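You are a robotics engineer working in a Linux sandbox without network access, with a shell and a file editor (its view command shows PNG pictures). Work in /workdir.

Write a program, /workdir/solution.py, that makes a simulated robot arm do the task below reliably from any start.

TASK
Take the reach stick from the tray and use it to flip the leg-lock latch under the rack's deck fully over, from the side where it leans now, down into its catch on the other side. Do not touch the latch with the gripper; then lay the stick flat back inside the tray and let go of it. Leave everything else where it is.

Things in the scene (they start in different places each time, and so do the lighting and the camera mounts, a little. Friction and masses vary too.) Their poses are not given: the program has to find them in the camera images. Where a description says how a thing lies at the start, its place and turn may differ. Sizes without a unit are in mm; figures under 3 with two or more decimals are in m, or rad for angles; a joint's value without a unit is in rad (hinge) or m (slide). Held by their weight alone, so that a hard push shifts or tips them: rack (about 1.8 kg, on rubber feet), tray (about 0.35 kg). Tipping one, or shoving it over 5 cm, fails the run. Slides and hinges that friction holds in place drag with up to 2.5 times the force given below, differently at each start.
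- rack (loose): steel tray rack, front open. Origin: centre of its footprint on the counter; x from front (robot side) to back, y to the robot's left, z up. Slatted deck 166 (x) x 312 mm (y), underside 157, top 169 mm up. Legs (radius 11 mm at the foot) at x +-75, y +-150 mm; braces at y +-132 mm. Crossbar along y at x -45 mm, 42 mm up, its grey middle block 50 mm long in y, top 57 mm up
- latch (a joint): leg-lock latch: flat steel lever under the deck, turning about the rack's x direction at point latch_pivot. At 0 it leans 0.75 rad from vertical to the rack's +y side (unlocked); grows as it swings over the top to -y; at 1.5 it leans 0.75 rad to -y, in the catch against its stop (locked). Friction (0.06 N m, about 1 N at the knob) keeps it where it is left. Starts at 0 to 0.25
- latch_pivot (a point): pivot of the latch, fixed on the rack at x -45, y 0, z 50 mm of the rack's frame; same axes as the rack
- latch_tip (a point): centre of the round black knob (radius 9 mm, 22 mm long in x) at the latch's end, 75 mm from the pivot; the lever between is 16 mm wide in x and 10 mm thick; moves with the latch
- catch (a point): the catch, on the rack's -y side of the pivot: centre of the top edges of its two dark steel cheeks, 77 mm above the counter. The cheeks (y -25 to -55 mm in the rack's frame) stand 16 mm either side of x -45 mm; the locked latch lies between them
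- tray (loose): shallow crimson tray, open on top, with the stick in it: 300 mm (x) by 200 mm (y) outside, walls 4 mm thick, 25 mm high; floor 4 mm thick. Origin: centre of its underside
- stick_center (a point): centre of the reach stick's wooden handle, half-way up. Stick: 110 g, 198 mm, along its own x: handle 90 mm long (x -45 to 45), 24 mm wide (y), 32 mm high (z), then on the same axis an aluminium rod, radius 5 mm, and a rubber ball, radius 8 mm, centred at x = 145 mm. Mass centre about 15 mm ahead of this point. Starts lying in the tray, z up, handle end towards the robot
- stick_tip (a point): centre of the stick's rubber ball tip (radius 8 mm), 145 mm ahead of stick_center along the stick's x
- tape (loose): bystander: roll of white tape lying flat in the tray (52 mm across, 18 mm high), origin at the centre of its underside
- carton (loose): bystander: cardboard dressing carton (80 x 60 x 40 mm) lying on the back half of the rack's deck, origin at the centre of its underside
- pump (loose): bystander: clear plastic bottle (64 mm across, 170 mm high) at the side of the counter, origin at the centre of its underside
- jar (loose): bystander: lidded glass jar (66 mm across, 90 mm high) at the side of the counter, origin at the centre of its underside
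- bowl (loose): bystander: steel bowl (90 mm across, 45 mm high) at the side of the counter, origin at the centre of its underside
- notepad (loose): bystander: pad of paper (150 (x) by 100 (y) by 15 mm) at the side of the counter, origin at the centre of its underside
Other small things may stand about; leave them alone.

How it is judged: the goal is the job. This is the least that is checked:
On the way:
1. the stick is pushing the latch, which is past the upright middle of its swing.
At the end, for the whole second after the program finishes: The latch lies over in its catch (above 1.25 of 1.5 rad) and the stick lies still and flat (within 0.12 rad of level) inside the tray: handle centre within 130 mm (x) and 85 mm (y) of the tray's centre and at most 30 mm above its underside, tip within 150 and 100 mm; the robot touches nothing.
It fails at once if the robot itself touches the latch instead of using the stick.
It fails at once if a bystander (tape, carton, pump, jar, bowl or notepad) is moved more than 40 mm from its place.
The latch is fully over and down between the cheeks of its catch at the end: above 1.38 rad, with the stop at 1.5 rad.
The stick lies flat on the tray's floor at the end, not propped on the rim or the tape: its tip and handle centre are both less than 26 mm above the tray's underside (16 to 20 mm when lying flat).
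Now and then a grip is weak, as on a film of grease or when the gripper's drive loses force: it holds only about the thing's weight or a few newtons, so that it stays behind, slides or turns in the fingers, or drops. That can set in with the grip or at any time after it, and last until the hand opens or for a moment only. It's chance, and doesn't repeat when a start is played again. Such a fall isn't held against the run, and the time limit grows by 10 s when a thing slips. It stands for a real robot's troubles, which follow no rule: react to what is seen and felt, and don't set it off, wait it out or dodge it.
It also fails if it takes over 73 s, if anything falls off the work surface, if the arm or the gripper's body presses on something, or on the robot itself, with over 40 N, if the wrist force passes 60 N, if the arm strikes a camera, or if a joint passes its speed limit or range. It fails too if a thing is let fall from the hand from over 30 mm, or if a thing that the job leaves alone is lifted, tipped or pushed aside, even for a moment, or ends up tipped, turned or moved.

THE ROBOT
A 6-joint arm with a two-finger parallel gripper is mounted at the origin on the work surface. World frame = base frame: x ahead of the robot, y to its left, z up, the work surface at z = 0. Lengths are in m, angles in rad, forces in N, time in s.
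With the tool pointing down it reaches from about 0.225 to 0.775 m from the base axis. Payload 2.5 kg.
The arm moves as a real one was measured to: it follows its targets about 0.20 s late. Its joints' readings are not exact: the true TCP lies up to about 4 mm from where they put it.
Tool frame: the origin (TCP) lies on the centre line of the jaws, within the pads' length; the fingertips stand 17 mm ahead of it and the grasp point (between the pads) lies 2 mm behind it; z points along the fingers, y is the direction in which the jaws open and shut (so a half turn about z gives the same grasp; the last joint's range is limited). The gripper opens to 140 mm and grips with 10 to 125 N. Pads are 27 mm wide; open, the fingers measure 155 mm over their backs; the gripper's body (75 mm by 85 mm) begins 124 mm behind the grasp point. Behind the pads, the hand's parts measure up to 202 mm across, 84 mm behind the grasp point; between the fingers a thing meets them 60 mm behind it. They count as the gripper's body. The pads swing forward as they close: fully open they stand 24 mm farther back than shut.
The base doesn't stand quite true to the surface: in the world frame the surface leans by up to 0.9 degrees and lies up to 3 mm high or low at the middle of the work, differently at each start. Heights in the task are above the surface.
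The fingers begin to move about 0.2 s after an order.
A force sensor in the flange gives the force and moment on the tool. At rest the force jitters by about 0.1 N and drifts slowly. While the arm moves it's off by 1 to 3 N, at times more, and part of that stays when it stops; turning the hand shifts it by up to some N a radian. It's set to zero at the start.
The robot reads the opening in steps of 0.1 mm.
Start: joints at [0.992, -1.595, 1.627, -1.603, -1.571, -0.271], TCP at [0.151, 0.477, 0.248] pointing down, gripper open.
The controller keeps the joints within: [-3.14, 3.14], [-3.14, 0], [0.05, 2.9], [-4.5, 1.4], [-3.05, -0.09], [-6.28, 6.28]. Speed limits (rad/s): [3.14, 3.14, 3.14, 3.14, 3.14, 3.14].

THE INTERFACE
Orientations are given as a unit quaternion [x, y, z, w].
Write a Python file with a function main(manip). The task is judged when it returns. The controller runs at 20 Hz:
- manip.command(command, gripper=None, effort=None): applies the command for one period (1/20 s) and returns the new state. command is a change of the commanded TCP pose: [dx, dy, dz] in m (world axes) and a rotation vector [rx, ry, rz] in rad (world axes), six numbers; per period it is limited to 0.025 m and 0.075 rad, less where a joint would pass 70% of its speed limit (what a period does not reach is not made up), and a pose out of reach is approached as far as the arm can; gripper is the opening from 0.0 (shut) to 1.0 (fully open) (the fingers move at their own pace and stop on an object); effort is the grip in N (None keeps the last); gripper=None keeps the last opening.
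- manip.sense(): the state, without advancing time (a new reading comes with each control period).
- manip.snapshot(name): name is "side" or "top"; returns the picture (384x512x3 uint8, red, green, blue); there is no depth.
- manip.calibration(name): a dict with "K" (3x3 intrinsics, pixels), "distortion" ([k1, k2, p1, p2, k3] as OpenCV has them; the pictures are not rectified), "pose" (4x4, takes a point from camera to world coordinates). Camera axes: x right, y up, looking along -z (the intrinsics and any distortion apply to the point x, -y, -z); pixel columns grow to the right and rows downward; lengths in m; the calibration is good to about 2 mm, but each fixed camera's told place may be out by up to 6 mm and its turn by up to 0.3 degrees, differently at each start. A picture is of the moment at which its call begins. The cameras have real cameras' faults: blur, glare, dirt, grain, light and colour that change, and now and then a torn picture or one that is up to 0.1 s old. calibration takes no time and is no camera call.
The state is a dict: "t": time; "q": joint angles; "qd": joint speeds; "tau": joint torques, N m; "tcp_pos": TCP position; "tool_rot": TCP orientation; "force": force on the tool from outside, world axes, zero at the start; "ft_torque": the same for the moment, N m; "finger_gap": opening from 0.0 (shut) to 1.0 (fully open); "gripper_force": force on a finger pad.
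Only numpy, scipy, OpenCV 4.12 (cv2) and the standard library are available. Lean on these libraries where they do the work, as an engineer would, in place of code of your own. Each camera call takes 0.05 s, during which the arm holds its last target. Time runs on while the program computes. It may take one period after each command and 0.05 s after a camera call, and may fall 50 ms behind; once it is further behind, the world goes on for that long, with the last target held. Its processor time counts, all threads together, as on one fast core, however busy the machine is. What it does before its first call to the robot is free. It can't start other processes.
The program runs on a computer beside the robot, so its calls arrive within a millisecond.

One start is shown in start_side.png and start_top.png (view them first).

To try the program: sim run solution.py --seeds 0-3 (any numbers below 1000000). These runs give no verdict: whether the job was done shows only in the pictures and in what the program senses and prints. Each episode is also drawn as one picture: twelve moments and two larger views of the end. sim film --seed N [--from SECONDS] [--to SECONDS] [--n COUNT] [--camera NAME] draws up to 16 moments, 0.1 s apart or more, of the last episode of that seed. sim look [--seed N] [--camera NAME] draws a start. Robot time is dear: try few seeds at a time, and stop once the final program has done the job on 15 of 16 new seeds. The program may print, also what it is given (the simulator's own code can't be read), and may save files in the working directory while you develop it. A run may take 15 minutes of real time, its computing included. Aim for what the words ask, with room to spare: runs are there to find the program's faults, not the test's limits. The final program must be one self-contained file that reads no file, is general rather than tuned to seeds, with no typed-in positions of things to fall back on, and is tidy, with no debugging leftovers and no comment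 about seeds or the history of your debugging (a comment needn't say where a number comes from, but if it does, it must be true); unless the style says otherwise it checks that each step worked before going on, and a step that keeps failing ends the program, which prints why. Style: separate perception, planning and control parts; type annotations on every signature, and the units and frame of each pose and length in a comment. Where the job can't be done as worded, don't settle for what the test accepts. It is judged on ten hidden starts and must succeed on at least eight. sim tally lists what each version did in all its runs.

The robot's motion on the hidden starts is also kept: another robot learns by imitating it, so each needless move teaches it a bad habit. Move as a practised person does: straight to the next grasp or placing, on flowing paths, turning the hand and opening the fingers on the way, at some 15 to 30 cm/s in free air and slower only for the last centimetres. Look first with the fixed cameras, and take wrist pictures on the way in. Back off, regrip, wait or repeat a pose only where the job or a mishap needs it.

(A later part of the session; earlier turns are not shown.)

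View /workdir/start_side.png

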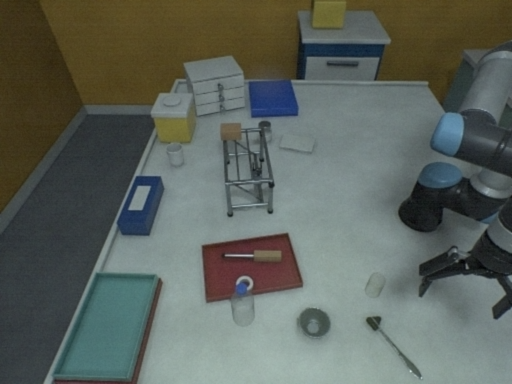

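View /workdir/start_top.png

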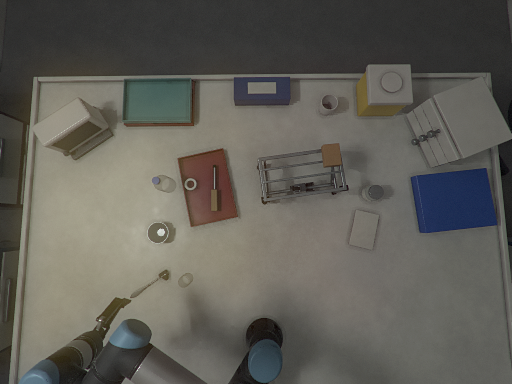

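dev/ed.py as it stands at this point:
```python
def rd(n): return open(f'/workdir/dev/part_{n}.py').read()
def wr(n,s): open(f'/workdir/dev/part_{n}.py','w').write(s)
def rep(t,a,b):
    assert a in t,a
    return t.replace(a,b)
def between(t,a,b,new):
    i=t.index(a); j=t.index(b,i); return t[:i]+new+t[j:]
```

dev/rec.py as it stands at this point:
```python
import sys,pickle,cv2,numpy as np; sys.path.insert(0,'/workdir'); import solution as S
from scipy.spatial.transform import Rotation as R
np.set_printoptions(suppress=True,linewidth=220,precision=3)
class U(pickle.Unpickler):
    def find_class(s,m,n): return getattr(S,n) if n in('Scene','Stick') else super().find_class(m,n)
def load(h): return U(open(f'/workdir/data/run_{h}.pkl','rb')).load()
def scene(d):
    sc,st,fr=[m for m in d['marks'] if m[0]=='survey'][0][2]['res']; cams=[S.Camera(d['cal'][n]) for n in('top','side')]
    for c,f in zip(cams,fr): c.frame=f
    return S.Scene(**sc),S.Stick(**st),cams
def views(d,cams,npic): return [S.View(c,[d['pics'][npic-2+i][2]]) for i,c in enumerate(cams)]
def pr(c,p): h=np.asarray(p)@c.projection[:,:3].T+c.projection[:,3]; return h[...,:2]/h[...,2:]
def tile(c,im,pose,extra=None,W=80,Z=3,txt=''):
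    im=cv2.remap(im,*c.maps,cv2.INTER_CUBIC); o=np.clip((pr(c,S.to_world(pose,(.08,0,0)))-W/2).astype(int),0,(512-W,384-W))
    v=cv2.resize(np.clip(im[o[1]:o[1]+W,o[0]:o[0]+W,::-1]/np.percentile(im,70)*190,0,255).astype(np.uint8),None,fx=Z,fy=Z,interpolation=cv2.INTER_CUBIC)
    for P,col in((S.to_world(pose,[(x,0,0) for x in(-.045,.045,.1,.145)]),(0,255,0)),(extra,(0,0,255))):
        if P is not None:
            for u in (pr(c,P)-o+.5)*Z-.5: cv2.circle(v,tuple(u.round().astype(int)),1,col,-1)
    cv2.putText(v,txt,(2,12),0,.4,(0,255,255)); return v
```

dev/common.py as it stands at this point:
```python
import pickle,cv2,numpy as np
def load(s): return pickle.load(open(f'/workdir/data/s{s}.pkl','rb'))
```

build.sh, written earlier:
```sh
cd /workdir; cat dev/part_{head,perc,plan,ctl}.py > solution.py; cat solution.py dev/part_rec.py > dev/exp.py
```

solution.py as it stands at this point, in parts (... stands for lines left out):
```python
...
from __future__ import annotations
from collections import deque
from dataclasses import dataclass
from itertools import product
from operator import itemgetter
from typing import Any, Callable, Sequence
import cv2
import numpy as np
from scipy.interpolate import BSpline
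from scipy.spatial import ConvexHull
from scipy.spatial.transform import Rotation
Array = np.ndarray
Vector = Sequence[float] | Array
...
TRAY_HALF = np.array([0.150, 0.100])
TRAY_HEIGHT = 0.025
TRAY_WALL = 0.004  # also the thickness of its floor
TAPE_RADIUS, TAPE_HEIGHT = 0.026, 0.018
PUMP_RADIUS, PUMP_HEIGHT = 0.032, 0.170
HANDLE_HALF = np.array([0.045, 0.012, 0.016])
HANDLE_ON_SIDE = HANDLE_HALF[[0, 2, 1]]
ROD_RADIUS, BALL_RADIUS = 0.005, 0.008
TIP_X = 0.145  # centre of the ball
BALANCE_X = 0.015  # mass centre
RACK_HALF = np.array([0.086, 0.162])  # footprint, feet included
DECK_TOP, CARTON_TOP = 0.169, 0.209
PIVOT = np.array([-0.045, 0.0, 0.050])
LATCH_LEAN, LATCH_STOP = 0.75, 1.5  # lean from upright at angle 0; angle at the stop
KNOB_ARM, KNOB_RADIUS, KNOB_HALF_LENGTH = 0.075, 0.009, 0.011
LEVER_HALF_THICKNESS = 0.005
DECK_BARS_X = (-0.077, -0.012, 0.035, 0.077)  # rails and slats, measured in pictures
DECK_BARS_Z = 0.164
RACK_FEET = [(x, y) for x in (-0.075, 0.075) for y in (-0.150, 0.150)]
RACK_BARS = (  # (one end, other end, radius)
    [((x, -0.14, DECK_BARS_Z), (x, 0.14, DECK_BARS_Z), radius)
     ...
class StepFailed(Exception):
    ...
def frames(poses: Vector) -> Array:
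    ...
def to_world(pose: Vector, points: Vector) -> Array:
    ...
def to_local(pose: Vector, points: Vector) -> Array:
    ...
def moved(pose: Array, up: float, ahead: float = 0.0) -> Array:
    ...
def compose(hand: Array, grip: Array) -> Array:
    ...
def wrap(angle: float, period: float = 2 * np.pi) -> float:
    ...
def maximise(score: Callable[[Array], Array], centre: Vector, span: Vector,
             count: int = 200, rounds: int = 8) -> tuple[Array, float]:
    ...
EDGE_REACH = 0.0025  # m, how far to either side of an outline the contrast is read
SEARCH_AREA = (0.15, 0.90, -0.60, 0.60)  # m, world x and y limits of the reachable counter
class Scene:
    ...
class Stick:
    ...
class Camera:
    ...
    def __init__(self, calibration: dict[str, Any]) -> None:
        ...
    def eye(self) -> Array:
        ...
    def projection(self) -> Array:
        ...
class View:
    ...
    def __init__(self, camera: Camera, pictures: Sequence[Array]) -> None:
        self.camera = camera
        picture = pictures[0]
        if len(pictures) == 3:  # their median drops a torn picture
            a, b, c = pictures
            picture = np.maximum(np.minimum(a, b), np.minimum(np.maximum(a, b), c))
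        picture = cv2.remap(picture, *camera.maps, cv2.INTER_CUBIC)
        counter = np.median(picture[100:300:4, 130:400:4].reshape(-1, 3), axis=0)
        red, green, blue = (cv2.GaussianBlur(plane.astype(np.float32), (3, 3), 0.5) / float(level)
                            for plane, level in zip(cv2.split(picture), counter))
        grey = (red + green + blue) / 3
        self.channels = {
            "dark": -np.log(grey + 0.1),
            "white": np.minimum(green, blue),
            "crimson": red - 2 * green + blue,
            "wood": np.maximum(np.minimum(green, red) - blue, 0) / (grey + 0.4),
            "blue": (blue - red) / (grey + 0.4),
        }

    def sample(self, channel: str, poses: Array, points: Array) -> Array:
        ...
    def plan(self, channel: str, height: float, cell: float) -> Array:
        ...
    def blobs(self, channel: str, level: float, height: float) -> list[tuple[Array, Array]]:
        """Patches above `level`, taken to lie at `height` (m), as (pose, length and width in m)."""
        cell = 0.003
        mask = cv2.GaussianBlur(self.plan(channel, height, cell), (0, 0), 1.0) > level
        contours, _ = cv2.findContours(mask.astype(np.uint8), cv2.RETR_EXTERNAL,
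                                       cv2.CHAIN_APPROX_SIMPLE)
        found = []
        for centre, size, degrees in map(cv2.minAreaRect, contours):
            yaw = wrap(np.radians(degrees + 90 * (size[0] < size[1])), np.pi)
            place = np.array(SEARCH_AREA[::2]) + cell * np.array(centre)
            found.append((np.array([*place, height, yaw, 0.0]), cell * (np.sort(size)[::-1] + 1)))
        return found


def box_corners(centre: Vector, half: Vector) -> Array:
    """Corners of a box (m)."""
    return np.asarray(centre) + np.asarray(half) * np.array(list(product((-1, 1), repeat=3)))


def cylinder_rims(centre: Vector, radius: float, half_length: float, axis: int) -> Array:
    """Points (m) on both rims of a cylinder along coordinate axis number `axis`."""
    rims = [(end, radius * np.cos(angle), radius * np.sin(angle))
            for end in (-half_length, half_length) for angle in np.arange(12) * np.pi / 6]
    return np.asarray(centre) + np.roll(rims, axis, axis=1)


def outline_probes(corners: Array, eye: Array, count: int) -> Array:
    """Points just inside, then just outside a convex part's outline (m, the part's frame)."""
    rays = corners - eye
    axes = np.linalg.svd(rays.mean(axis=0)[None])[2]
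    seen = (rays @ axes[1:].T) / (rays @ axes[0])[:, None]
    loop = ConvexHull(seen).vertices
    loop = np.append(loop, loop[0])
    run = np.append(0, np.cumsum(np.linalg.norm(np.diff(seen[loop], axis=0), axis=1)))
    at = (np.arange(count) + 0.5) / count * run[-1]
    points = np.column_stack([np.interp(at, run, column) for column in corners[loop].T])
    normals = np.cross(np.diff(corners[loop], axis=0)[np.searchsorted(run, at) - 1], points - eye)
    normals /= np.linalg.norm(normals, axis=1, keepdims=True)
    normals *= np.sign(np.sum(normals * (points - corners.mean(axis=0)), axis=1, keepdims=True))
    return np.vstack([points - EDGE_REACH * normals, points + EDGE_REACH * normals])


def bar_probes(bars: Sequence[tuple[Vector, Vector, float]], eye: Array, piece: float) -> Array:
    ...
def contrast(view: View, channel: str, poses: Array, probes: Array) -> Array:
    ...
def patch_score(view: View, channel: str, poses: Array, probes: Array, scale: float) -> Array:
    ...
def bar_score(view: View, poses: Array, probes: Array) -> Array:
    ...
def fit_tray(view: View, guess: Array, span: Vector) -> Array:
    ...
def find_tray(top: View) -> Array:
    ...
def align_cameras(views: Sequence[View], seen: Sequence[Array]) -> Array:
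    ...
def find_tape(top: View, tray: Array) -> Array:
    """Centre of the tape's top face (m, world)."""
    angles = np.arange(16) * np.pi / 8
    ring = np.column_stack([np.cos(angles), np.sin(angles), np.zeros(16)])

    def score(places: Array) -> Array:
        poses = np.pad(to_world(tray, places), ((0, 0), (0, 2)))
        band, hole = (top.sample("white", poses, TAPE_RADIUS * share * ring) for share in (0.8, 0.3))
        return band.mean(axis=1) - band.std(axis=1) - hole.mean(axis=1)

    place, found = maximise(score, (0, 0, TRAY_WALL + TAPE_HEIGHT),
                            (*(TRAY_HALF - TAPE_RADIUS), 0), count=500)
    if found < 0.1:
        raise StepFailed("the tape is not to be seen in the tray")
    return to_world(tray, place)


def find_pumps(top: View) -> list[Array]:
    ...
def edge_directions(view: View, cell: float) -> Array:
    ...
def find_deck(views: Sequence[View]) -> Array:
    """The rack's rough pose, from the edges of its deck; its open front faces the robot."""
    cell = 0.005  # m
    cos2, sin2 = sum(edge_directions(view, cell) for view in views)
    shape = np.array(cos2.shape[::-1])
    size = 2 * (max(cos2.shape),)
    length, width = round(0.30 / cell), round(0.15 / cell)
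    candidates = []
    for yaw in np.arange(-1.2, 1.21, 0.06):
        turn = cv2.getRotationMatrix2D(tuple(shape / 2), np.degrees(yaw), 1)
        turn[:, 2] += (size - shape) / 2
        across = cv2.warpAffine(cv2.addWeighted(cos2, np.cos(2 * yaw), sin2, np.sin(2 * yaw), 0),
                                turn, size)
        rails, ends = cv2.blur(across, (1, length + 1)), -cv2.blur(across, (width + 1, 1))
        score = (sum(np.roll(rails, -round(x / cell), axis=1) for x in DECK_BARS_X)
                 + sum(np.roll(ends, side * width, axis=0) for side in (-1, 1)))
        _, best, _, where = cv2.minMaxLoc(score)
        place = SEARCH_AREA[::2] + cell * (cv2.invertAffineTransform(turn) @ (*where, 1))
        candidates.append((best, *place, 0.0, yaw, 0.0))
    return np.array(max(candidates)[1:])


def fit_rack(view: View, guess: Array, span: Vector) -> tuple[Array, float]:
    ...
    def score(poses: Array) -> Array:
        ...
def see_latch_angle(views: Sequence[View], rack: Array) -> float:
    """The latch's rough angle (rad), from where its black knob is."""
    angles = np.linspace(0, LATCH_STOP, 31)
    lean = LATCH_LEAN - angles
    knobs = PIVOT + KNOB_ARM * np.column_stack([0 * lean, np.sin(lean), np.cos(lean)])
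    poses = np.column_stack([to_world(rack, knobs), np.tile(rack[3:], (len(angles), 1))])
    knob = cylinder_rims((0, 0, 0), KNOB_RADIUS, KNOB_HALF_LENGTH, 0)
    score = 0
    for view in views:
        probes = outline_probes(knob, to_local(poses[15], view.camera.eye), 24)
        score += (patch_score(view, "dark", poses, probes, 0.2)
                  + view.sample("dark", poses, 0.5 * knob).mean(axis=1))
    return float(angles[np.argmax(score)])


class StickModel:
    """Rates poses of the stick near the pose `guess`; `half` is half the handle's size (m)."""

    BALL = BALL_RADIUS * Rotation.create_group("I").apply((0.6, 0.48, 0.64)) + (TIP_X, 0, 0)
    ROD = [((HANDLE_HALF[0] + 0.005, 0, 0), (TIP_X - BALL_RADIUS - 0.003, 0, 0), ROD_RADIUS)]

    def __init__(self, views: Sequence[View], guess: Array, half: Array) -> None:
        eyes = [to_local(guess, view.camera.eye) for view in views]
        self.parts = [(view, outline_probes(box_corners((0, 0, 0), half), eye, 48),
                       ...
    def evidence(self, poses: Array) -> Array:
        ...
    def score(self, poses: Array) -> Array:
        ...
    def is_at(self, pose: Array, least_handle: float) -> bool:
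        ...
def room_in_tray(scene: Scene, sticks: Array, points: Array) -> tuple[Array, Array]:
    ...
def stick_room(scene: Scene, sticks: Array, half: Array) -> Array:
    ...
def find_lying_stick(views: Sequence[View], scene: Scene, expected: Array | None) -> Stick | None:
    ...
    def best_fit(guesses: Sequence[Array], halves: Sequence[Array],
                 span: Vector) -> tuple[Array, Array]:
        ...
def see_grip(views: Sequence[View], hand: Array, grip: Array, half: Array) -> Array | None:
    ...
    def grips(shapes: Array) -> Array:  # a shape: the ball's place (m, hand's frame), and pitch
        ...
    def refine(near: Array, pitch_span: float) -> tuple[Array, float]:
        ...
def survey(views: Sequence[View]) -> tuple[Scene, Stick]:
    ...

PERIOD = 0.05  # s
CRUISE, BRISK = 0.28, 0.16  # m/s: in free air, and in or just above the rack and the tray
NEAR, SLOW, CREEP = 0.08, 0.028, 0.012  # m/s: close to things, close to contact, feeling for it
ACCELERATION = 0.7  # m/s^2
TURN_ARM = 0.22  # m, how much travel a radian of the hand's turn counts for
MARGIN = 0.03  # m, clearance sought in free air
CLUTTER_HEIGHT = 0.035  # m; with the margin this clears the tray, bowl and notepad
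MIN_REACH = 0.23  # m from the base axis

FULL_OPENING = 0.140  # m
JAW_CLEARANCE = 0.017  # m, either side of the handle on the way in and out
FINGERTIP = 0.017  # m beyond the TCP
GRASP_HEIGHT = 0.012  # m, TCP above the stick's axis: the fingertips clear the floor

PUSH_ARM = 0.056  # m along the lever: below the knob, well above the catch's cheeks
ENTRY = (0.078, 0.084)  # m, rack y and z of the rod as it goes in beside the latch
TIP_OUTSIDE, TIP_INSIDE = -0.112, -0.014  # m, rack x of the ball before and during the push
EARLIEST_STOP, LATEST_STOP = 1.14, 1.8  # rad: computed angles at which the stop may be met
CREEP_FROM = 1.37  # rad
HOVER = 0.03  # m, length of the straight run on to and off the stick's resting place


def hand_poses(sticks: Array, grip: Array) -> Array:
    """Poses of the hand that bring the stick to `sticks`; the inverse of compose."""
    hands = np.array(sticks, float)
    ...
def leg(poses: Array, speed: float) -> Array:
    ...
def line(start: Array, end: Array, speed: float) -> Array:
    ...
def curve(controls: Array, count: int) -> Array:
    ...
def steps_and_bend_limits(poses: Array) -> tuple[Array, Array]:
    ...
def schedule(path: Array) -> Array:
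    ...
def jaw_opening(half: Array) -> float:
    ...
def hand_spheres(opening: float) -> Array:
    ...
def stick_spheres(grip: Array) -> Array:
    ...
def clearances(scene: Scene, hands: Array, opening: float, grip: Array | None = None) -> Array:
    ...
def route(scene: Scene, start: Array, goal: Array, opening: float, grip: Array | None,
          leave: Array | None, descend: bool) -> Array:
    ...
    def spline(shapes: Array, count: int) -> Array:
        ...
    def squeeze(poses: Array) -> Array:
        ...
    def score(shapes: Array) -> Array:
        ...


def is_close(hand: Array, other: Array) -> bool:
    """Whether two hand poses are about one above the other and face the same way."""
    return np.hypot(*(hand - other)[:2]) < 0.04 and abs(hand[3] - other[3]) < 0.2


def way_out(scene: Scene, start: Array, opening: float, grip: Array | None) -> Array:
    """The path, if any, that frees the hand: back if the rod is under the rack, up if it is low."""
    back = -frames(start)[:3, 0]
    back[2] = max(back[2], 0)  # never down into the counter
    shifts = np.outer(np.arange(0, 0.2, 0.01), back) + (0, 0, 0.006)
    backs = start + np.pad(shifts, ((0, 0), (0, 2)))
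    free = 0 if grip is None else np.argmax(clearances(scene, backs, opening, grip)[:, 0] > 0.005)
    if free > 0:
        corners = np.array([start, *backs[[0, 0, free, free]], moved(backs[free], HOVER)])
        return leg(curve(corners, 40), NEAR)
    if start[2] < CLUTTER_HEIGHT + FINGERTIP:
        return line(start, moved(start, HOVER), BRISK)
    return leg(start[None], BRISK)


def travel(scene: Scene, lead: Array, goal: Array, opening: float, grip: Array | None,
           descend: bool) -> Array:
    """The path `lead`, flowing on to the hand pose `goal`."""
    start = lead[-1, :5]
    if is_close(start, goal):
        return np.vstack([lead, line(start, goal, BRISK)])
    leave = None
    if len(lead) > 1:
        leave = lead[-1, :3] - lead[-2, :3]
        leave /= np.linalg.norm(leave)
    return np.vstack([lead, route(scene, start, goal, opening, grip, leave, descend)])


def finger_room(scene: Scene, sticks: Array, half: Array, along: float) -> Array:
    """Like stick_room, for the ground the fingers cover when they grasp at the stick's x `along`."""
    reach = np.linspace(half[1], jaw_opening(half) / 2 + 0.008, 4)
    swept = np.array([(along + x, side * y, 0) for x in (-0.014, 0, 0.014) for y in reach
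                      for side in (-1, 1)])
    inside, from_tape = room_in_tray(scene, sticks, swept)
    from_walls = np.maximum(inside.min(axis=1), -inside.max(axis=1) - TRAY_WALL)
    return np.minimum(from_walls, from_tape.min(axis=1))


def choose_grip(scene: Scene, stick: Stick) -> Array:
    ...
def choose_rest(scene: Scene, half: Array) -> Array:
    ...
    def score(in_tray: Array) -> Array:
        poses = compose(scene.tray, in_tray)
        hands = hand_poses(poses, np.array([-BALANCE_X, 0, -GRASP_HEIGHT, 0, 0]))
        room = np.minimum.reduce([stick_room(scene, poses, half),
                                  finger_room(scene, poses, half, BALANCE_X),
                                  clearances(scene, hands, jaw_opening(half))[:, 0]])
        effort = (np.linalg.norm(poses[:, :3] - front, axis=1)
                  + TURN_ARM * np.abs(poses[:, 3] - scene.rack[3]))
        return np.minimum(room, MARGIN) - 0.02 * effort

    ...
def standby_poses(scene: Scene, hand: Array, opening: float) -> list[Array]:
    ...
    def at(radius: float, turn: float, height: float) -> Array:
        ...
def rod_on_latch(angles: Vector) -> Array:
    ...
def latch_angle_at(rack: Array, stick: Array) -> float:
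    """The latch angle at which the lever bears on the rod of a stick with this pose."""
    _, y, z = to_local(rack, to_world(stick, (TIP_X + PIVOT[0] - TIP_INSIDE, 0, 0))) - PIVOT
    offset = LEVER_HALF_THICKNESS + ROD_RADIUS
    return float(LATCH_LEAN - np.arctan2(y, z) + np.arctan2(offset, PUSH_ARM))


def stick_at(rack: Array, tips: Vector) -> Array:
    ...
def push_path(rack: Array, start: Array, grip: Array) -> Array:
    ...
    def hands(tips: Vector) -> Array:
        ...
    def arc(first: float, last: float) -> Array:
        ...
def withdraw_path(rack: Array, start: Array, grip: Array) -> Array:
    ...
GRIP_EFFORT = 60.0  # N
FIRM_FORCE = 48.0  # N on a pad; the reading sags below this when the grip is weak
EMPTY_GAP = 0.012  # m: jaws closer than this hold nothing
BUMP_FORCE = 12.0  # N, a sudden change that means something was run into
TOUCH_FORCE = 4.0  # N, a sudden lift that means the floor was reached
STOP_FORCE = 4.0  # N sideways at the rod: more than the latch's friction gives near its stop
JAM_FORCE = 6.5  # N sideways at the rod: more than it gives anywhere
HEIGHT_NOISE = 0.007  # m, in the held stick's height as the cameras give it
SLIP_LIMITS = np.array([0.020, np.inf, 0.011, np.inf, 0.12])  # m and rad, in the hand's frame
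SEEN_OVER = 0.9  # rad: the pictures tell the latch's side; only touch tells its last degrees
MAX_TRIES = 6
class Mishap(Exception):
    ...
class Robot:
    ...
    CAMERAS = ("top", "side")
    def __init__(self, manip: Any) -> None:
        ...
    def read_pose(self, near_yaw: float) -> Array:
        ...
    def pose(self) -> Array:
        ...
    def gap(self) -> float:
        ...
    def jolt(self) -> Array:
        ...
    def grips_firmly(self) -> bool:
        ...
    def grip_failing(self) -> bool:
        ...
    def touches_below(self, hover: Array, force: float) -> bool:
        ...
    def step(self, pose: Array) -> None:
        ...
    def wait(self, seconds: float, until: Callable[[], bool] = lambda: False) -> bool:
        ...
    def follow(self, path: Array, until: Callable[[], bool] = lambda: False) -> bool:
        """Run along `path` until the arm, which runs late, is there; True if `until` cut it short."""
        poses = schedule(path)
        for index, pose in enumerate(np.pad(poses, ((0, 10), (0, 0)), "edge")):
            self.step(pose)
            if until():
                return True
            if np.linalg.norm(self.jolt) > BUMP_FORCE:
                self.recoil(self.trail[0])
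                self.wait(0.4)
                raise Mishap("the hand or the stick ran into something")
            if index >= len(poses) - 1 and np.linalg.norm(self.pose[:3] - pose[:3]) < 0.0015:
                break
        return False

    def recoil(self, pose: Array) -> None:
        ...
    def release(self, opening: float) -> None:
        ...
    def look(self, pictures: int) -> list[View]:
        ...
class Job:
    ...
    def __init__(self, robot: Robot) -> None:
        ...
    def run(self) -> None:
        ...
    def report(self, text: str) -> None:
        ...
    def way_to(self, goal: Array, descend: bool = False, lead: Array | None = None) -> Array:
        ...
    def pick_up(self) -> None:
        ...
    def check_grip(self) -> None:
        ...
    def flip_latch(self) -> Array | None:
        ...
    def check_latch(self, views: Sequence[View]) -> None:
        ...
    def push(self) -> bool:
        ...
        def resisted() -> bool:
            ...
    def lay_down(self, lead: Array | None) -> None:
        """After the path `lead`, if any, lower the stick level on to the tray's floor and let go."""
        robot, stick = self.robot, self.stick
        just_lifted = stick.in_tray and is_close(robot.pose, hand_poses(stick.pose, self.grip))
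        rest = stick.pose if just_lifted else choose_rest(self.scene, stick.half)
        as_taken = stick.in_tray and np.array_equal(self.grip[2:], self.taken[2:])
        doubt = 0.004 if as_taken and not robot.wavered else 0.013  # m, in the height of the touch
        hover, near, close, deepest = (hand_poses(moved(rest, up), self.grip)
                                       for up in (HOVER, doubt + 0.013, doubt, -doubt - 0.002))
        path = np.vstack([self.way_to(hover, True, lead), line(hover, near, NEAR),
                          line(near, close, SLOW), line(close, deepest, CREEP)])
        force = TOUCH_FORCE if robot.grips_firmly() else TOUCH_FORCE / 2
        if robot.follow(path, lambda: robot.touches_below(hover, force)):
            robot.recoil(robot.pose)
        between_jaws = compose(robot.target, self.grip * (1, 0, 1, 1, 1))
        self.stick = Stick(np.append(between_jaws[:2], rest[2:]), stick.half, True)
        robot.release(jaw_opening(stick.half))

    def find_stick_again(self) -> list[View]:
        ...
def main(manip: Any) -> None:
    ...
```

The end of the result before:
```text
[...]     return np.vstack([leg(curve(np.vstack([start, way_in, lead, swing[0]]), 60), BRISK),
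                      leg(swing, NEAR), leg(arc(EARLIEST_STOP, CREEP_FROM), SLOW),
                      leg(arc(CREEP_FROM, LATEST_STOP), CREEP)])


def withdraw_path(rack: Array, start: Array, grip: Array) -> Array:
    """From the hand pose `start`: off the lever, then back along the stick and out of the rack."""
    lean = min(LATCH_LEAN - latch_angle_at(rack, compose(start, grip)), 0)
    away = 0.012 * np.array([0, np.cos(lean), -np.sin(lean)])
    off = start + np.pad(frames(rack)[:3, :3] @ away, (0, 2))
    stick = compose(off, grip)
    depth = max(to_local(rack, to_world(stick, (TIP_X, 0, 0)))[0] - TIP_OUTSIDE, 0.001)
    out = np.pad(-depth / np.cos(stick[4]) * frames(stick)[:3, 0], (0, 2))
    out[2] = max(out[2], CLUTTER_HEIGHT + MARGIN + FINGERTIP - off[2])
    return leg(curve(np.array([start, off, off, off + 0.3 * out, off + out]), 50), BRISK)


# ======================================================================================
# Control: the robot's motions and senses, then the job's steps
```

```bash
cd /workdir/dev; python3 - <<'E'
from ed import *
p=rd('plan')
p=between(p,"def way_out","def travel",'''def way_out(scene: Scene, start: Array, opening: float, grip: Array | None) -> Array:
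    """The path, if any, that frees the hand: back if the rod is under the rack, up if it is low."""
    if grip is not None:
        stick = compose(start, grip)
        back = -frames(stick)[:3, 0]
        back[2] = max(back[2], 0)  # never down into the counter
        shifts = np.outer(np.arange(0, 0.2, 0.01), back) + (0, 0, 0.006)
        balls = to_local(scene.rack, to_world(stick, (TIP_X, 0, 0)) + shifts)
        free = np.argmax(np.any(np.abs(balls[:, :2]) > RACK_HALF + 2 * BALL_RADIUS, axis=1))
        if free > 0:
            corners = start + np.pad(shifts[[0, 0, free, free]], ((0, 0), (0, 2)))
            return leg(curve(np.array([start, *corners, raised(corners[-1], HOVER)]), 40), NEAR)
    if clearances(scene, start, opening, grip)[1] < 0:
        return line(start, raised(start, HOVER), BRISK)
    return leg(start[None], BRISK)


''')
p=rep(p,"def leg(",'''def raised(pose: Array, height: float) -> Array:
    """`pose` shifted by `height` (m) along the world's z."""
    return pose + (0, 0, height, 0, 0)


def leg(''')
p=p.replace("effort = (np","detour = (np").replace("0.02 * effort","0.02 * detour")
p=rep(p,'"""Like stick_room, for the ground the fingers cover when they grasp at the stick\'s x `along`."""','"""Like stick_room, for the ground the fingers sweep to grasp at the stick\'s x `along` (m)."""')
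p=rep(p,"CREEP_FROM = 1.37  # rad","CREEP_FROM = 1.37  # rad: the stop is expected beyond this")
p=rep(p,"CLUTTER_HEIGHT = 0.035  # m; with the margin this clears the tray, bowl and notepad\nMIN_REACH = 0.23  # m from the base axis","CLUTTER_HEIGHT = 0.035  # m; with the margin this clears the tray, bowl and notepad\nMIN_REACH = 0.23  # m from the base axis to the TCP")
p=rep(p,'''    """The latch angle at which''','''    """The latch angle (rad) at which''')
wr('plan',p)
s=rd('perc')
s=rep(s,'''        band, hole = (top.sample("white", poses, TAPE_RADIUS * share * ring) for share in (0.8, 0.3))''','''        band, hole = (top.sample("white", poses, share * ring) for share in (0.8, 0.3))''')
s=rep(s,"    ring = np.column_stack([np.cos","    ring = TAPE_RADIUS * np.column_stack([np.cos")
s=rep(s,"        counter = np.median(picture[100:300:4, 130:400:4].reshape(-1, 3), axis=0)","        middle = picture[100:300:4, 130:400:4]  # mostly bare counter\n        counter = np.median(middle.reshape(-1, 3), axis=0)")
s=between(s,"def cylinder_rims","def outline_probes",'''def cylinder_rims(radius: float, half_length: float) -> Array:
    """Points (m) on both rims of a cylinder along its own x axis."""
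    return np.array([(end, radius * np.cos(angle), radius * np.sin(angle))
                     for end in (-half_length, half_length) for angle in np.arange(12) * np.pi / 6])


''')
s=rep(s,"cylinder_rims((0, 0, 0), KNOB_RADIUS, KNOB_HALF_LENGTH, 0)","cylinder_rims(KNOB_RADIUS, KNOB_HALF_LENGTH)")
s=rep(s,"to_local(poses[15], view","to_local(poses.mean(axis=0), view")
s=rep(s,"        cell = 0.003\n","        cell = 0.003  # m\n")
s=rep(s,"    length, width = round(0.30 / cell), round(0.15 / cell)\n","    rail, end, end_y = (round(span / cell) for span in (0.305, 0.155, 0.150))  # in cells\n")
s=rep(s,"cv2.blur(across, (1, length + 1)), -cv2.blur(across, (width + 1, 1))","cv2.blur(across, (1, rail)), -cv2.blur(across, (end, 1))")
s=rep(s,"side * width, axis=0","side * end_y, axis=0")
s=rep(s,"    BALL = BALL_RADIUS","    # m, stick's frame: points spread over the ball, and the rod as a bar\n    BALL = BALL_RADIUS")
wr('perc',s)
c=rd('ctl')
c=rep(c,'"""Run along `path` until the arm, which runs late, is there; True if `until` cut it short."""','"""Run along `path` till the arm, which lags, is there; True if `until` cut it short."""')
c=rep(c,'"""After the path `lead`, if any, lower the stick level on to the tray\'s floor and let go."""','"""After the path `lead`, if any, lower the stick, level, to the tray\'s floor; let go."""')
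c=rep(c,"        rest = stick.pose if just_lifted else choose_rest(self.scene, stick.half)\n",'''        if just_lifted:  # straight back down
            rest, lead = stick.pose, leg(robot.target[None], BRISK)
        else:
            rest = choose_rest(self.scene, stick.half)
''')
wr('ctl',c)
E
bash build.sh; awk 'length>100{print FNR": "length}' ../solution.py
cat > fuzz.py <<'E'
from rec import *
import common,collections,copy
rng=np.random.default_rng(int(sys.argv[1])); C=collections.Counter(); mins=[]; dur=[]
for sd in range(int(sys.argv[1])*6,int(sys.argv[1])*6+6):
    d=common.load(sd); sc0,st0=S.survey([S.View(S.Camera(d['cal'][n]),d[n]) for n in('top','side')])
    for k in range(25):
        sc=copy.deepcopy(sc0); sc.rack+=rng.uniform(-1,1,5)*(.04,.015,0,.15,0); st=copy.deepcopy(st0); ph='approach'
        def go(a,b,op,g,de,lead=None):
            p=S.travel(sc,S.way_out(sc,a,op,g) if lead is None else lead,b,op,g,de); q=S.schedule(p); assert np.isfinite(q).all()
            assert np.abs(np.diff(q[:,3:],axis=0)).sum(1).max(initial=0)<.075*1.3 ; dur.append(len(q)/20); return q
        try:
            g=S.choose_grip(sc,st); gr=S.hand_poses(st.pose,g); go(np.array([.151,.477,.248,1.26,0]),S.moved(gr,.03),.058,None,True)
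            ph='carry'; pre=S.hand_poses(S.stick_at(sc.rack,(S.TIP_OUTSIDE,*S.ENTRY)),g); q=go(gr,pre,.021,g,False); mins.append(S.clearances(sc,q,.021,g)[:,0].min())
            pp=S.schedule(S.push_path(sc.rack,pre,g))[:-25]; rest=S.hand_poses(S.moved(S.choose_rest(sc,st.half),.03),g)
            ph='back'; q2=go(None,rest,.021,g,True,S.withdraw_path(sc.rack,pp[-1],g)); mins.append(S.clearances(sc,q2[25:],.021,g)[:,0].min())
            ph='standby'; go(S.moved(rest,-.03),S.standby_poses(sc,rest,.058)[0],.058,None,False)
            allp=np.vstack([q,pp,q2]); h=allp[rng.integers(len(allp))]; a=h
            ph='slip'; g2=g+rng.uniform(-1,1,5)*(.01,0,.01,0,.45); go(pre,S.hand_poses(S.moved(S.choose_rest(sc,st.half),.03),g2),.021,g2,True)
            for i,sb in enumerate(S.standby_poses(sc,h,.058)[:rng.integers(1,4)]): ph=f'lost{i}'; go(a,sb,.058,None,False); a=sb
            p=S.compose(h,g)+rng.normal(size=5)*(.015,.015,0,.25,0); p[4]=-abs(rng.normal()*.15); p[2]=.016-.045*p[4]; st=S.Stick(p,S.HANDLE_HALF,False)
            ph='regrasp'; g=S.choose_grip(sc,st); gr=S.hand_poses(p,g); go(a,S.moved(gr,.03),.058,None,True)
            ph='recarry'; go(gr,S.hand_poses(S.stick_at(sc.rack,(S.TIP_OUTSIDE,*S.ENTRY)),g),.021,g,False)
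            ph='reback'; go(gr,S.hand_poses(S.moved(S.choose_rest(sc,st.half),.03),g),.021,g,True); C['ok']+=1
        except S.StepFailed as e: C[ph]+=1; print(sd,ph,sc.rack.round(2),S.to_local(sc.rack,gr[:3]).round(2),np.hypot(*pre[:2]).round(3),np.hypot(*gr[:2]).round(3))
print(C,np.min(mins),np.max(dur))
E
export OPENBLAS_NUM_THREADS=1; for i in 0 1 2 3; do python3 fuzz.py $i > /tmp/f$i 2>&1 & done; wait; cat /tmp/f[0-3]
```

```text
Counter({'ok': 150}) 0.01599999999999991 4.35
Counter({'ok': 150}) -0.015103520894568142 4.25
Counter({'ok': 150}) 0.01599999999999991 4.2
19 slip [ 0.53  0.19  0.   -0.58  0.  ] [ 0.27 -0.22  0.03] 0.543 0.656
Counter({'ok': 149, 'slip': 1}) 0.015999999999999896 4.95
```

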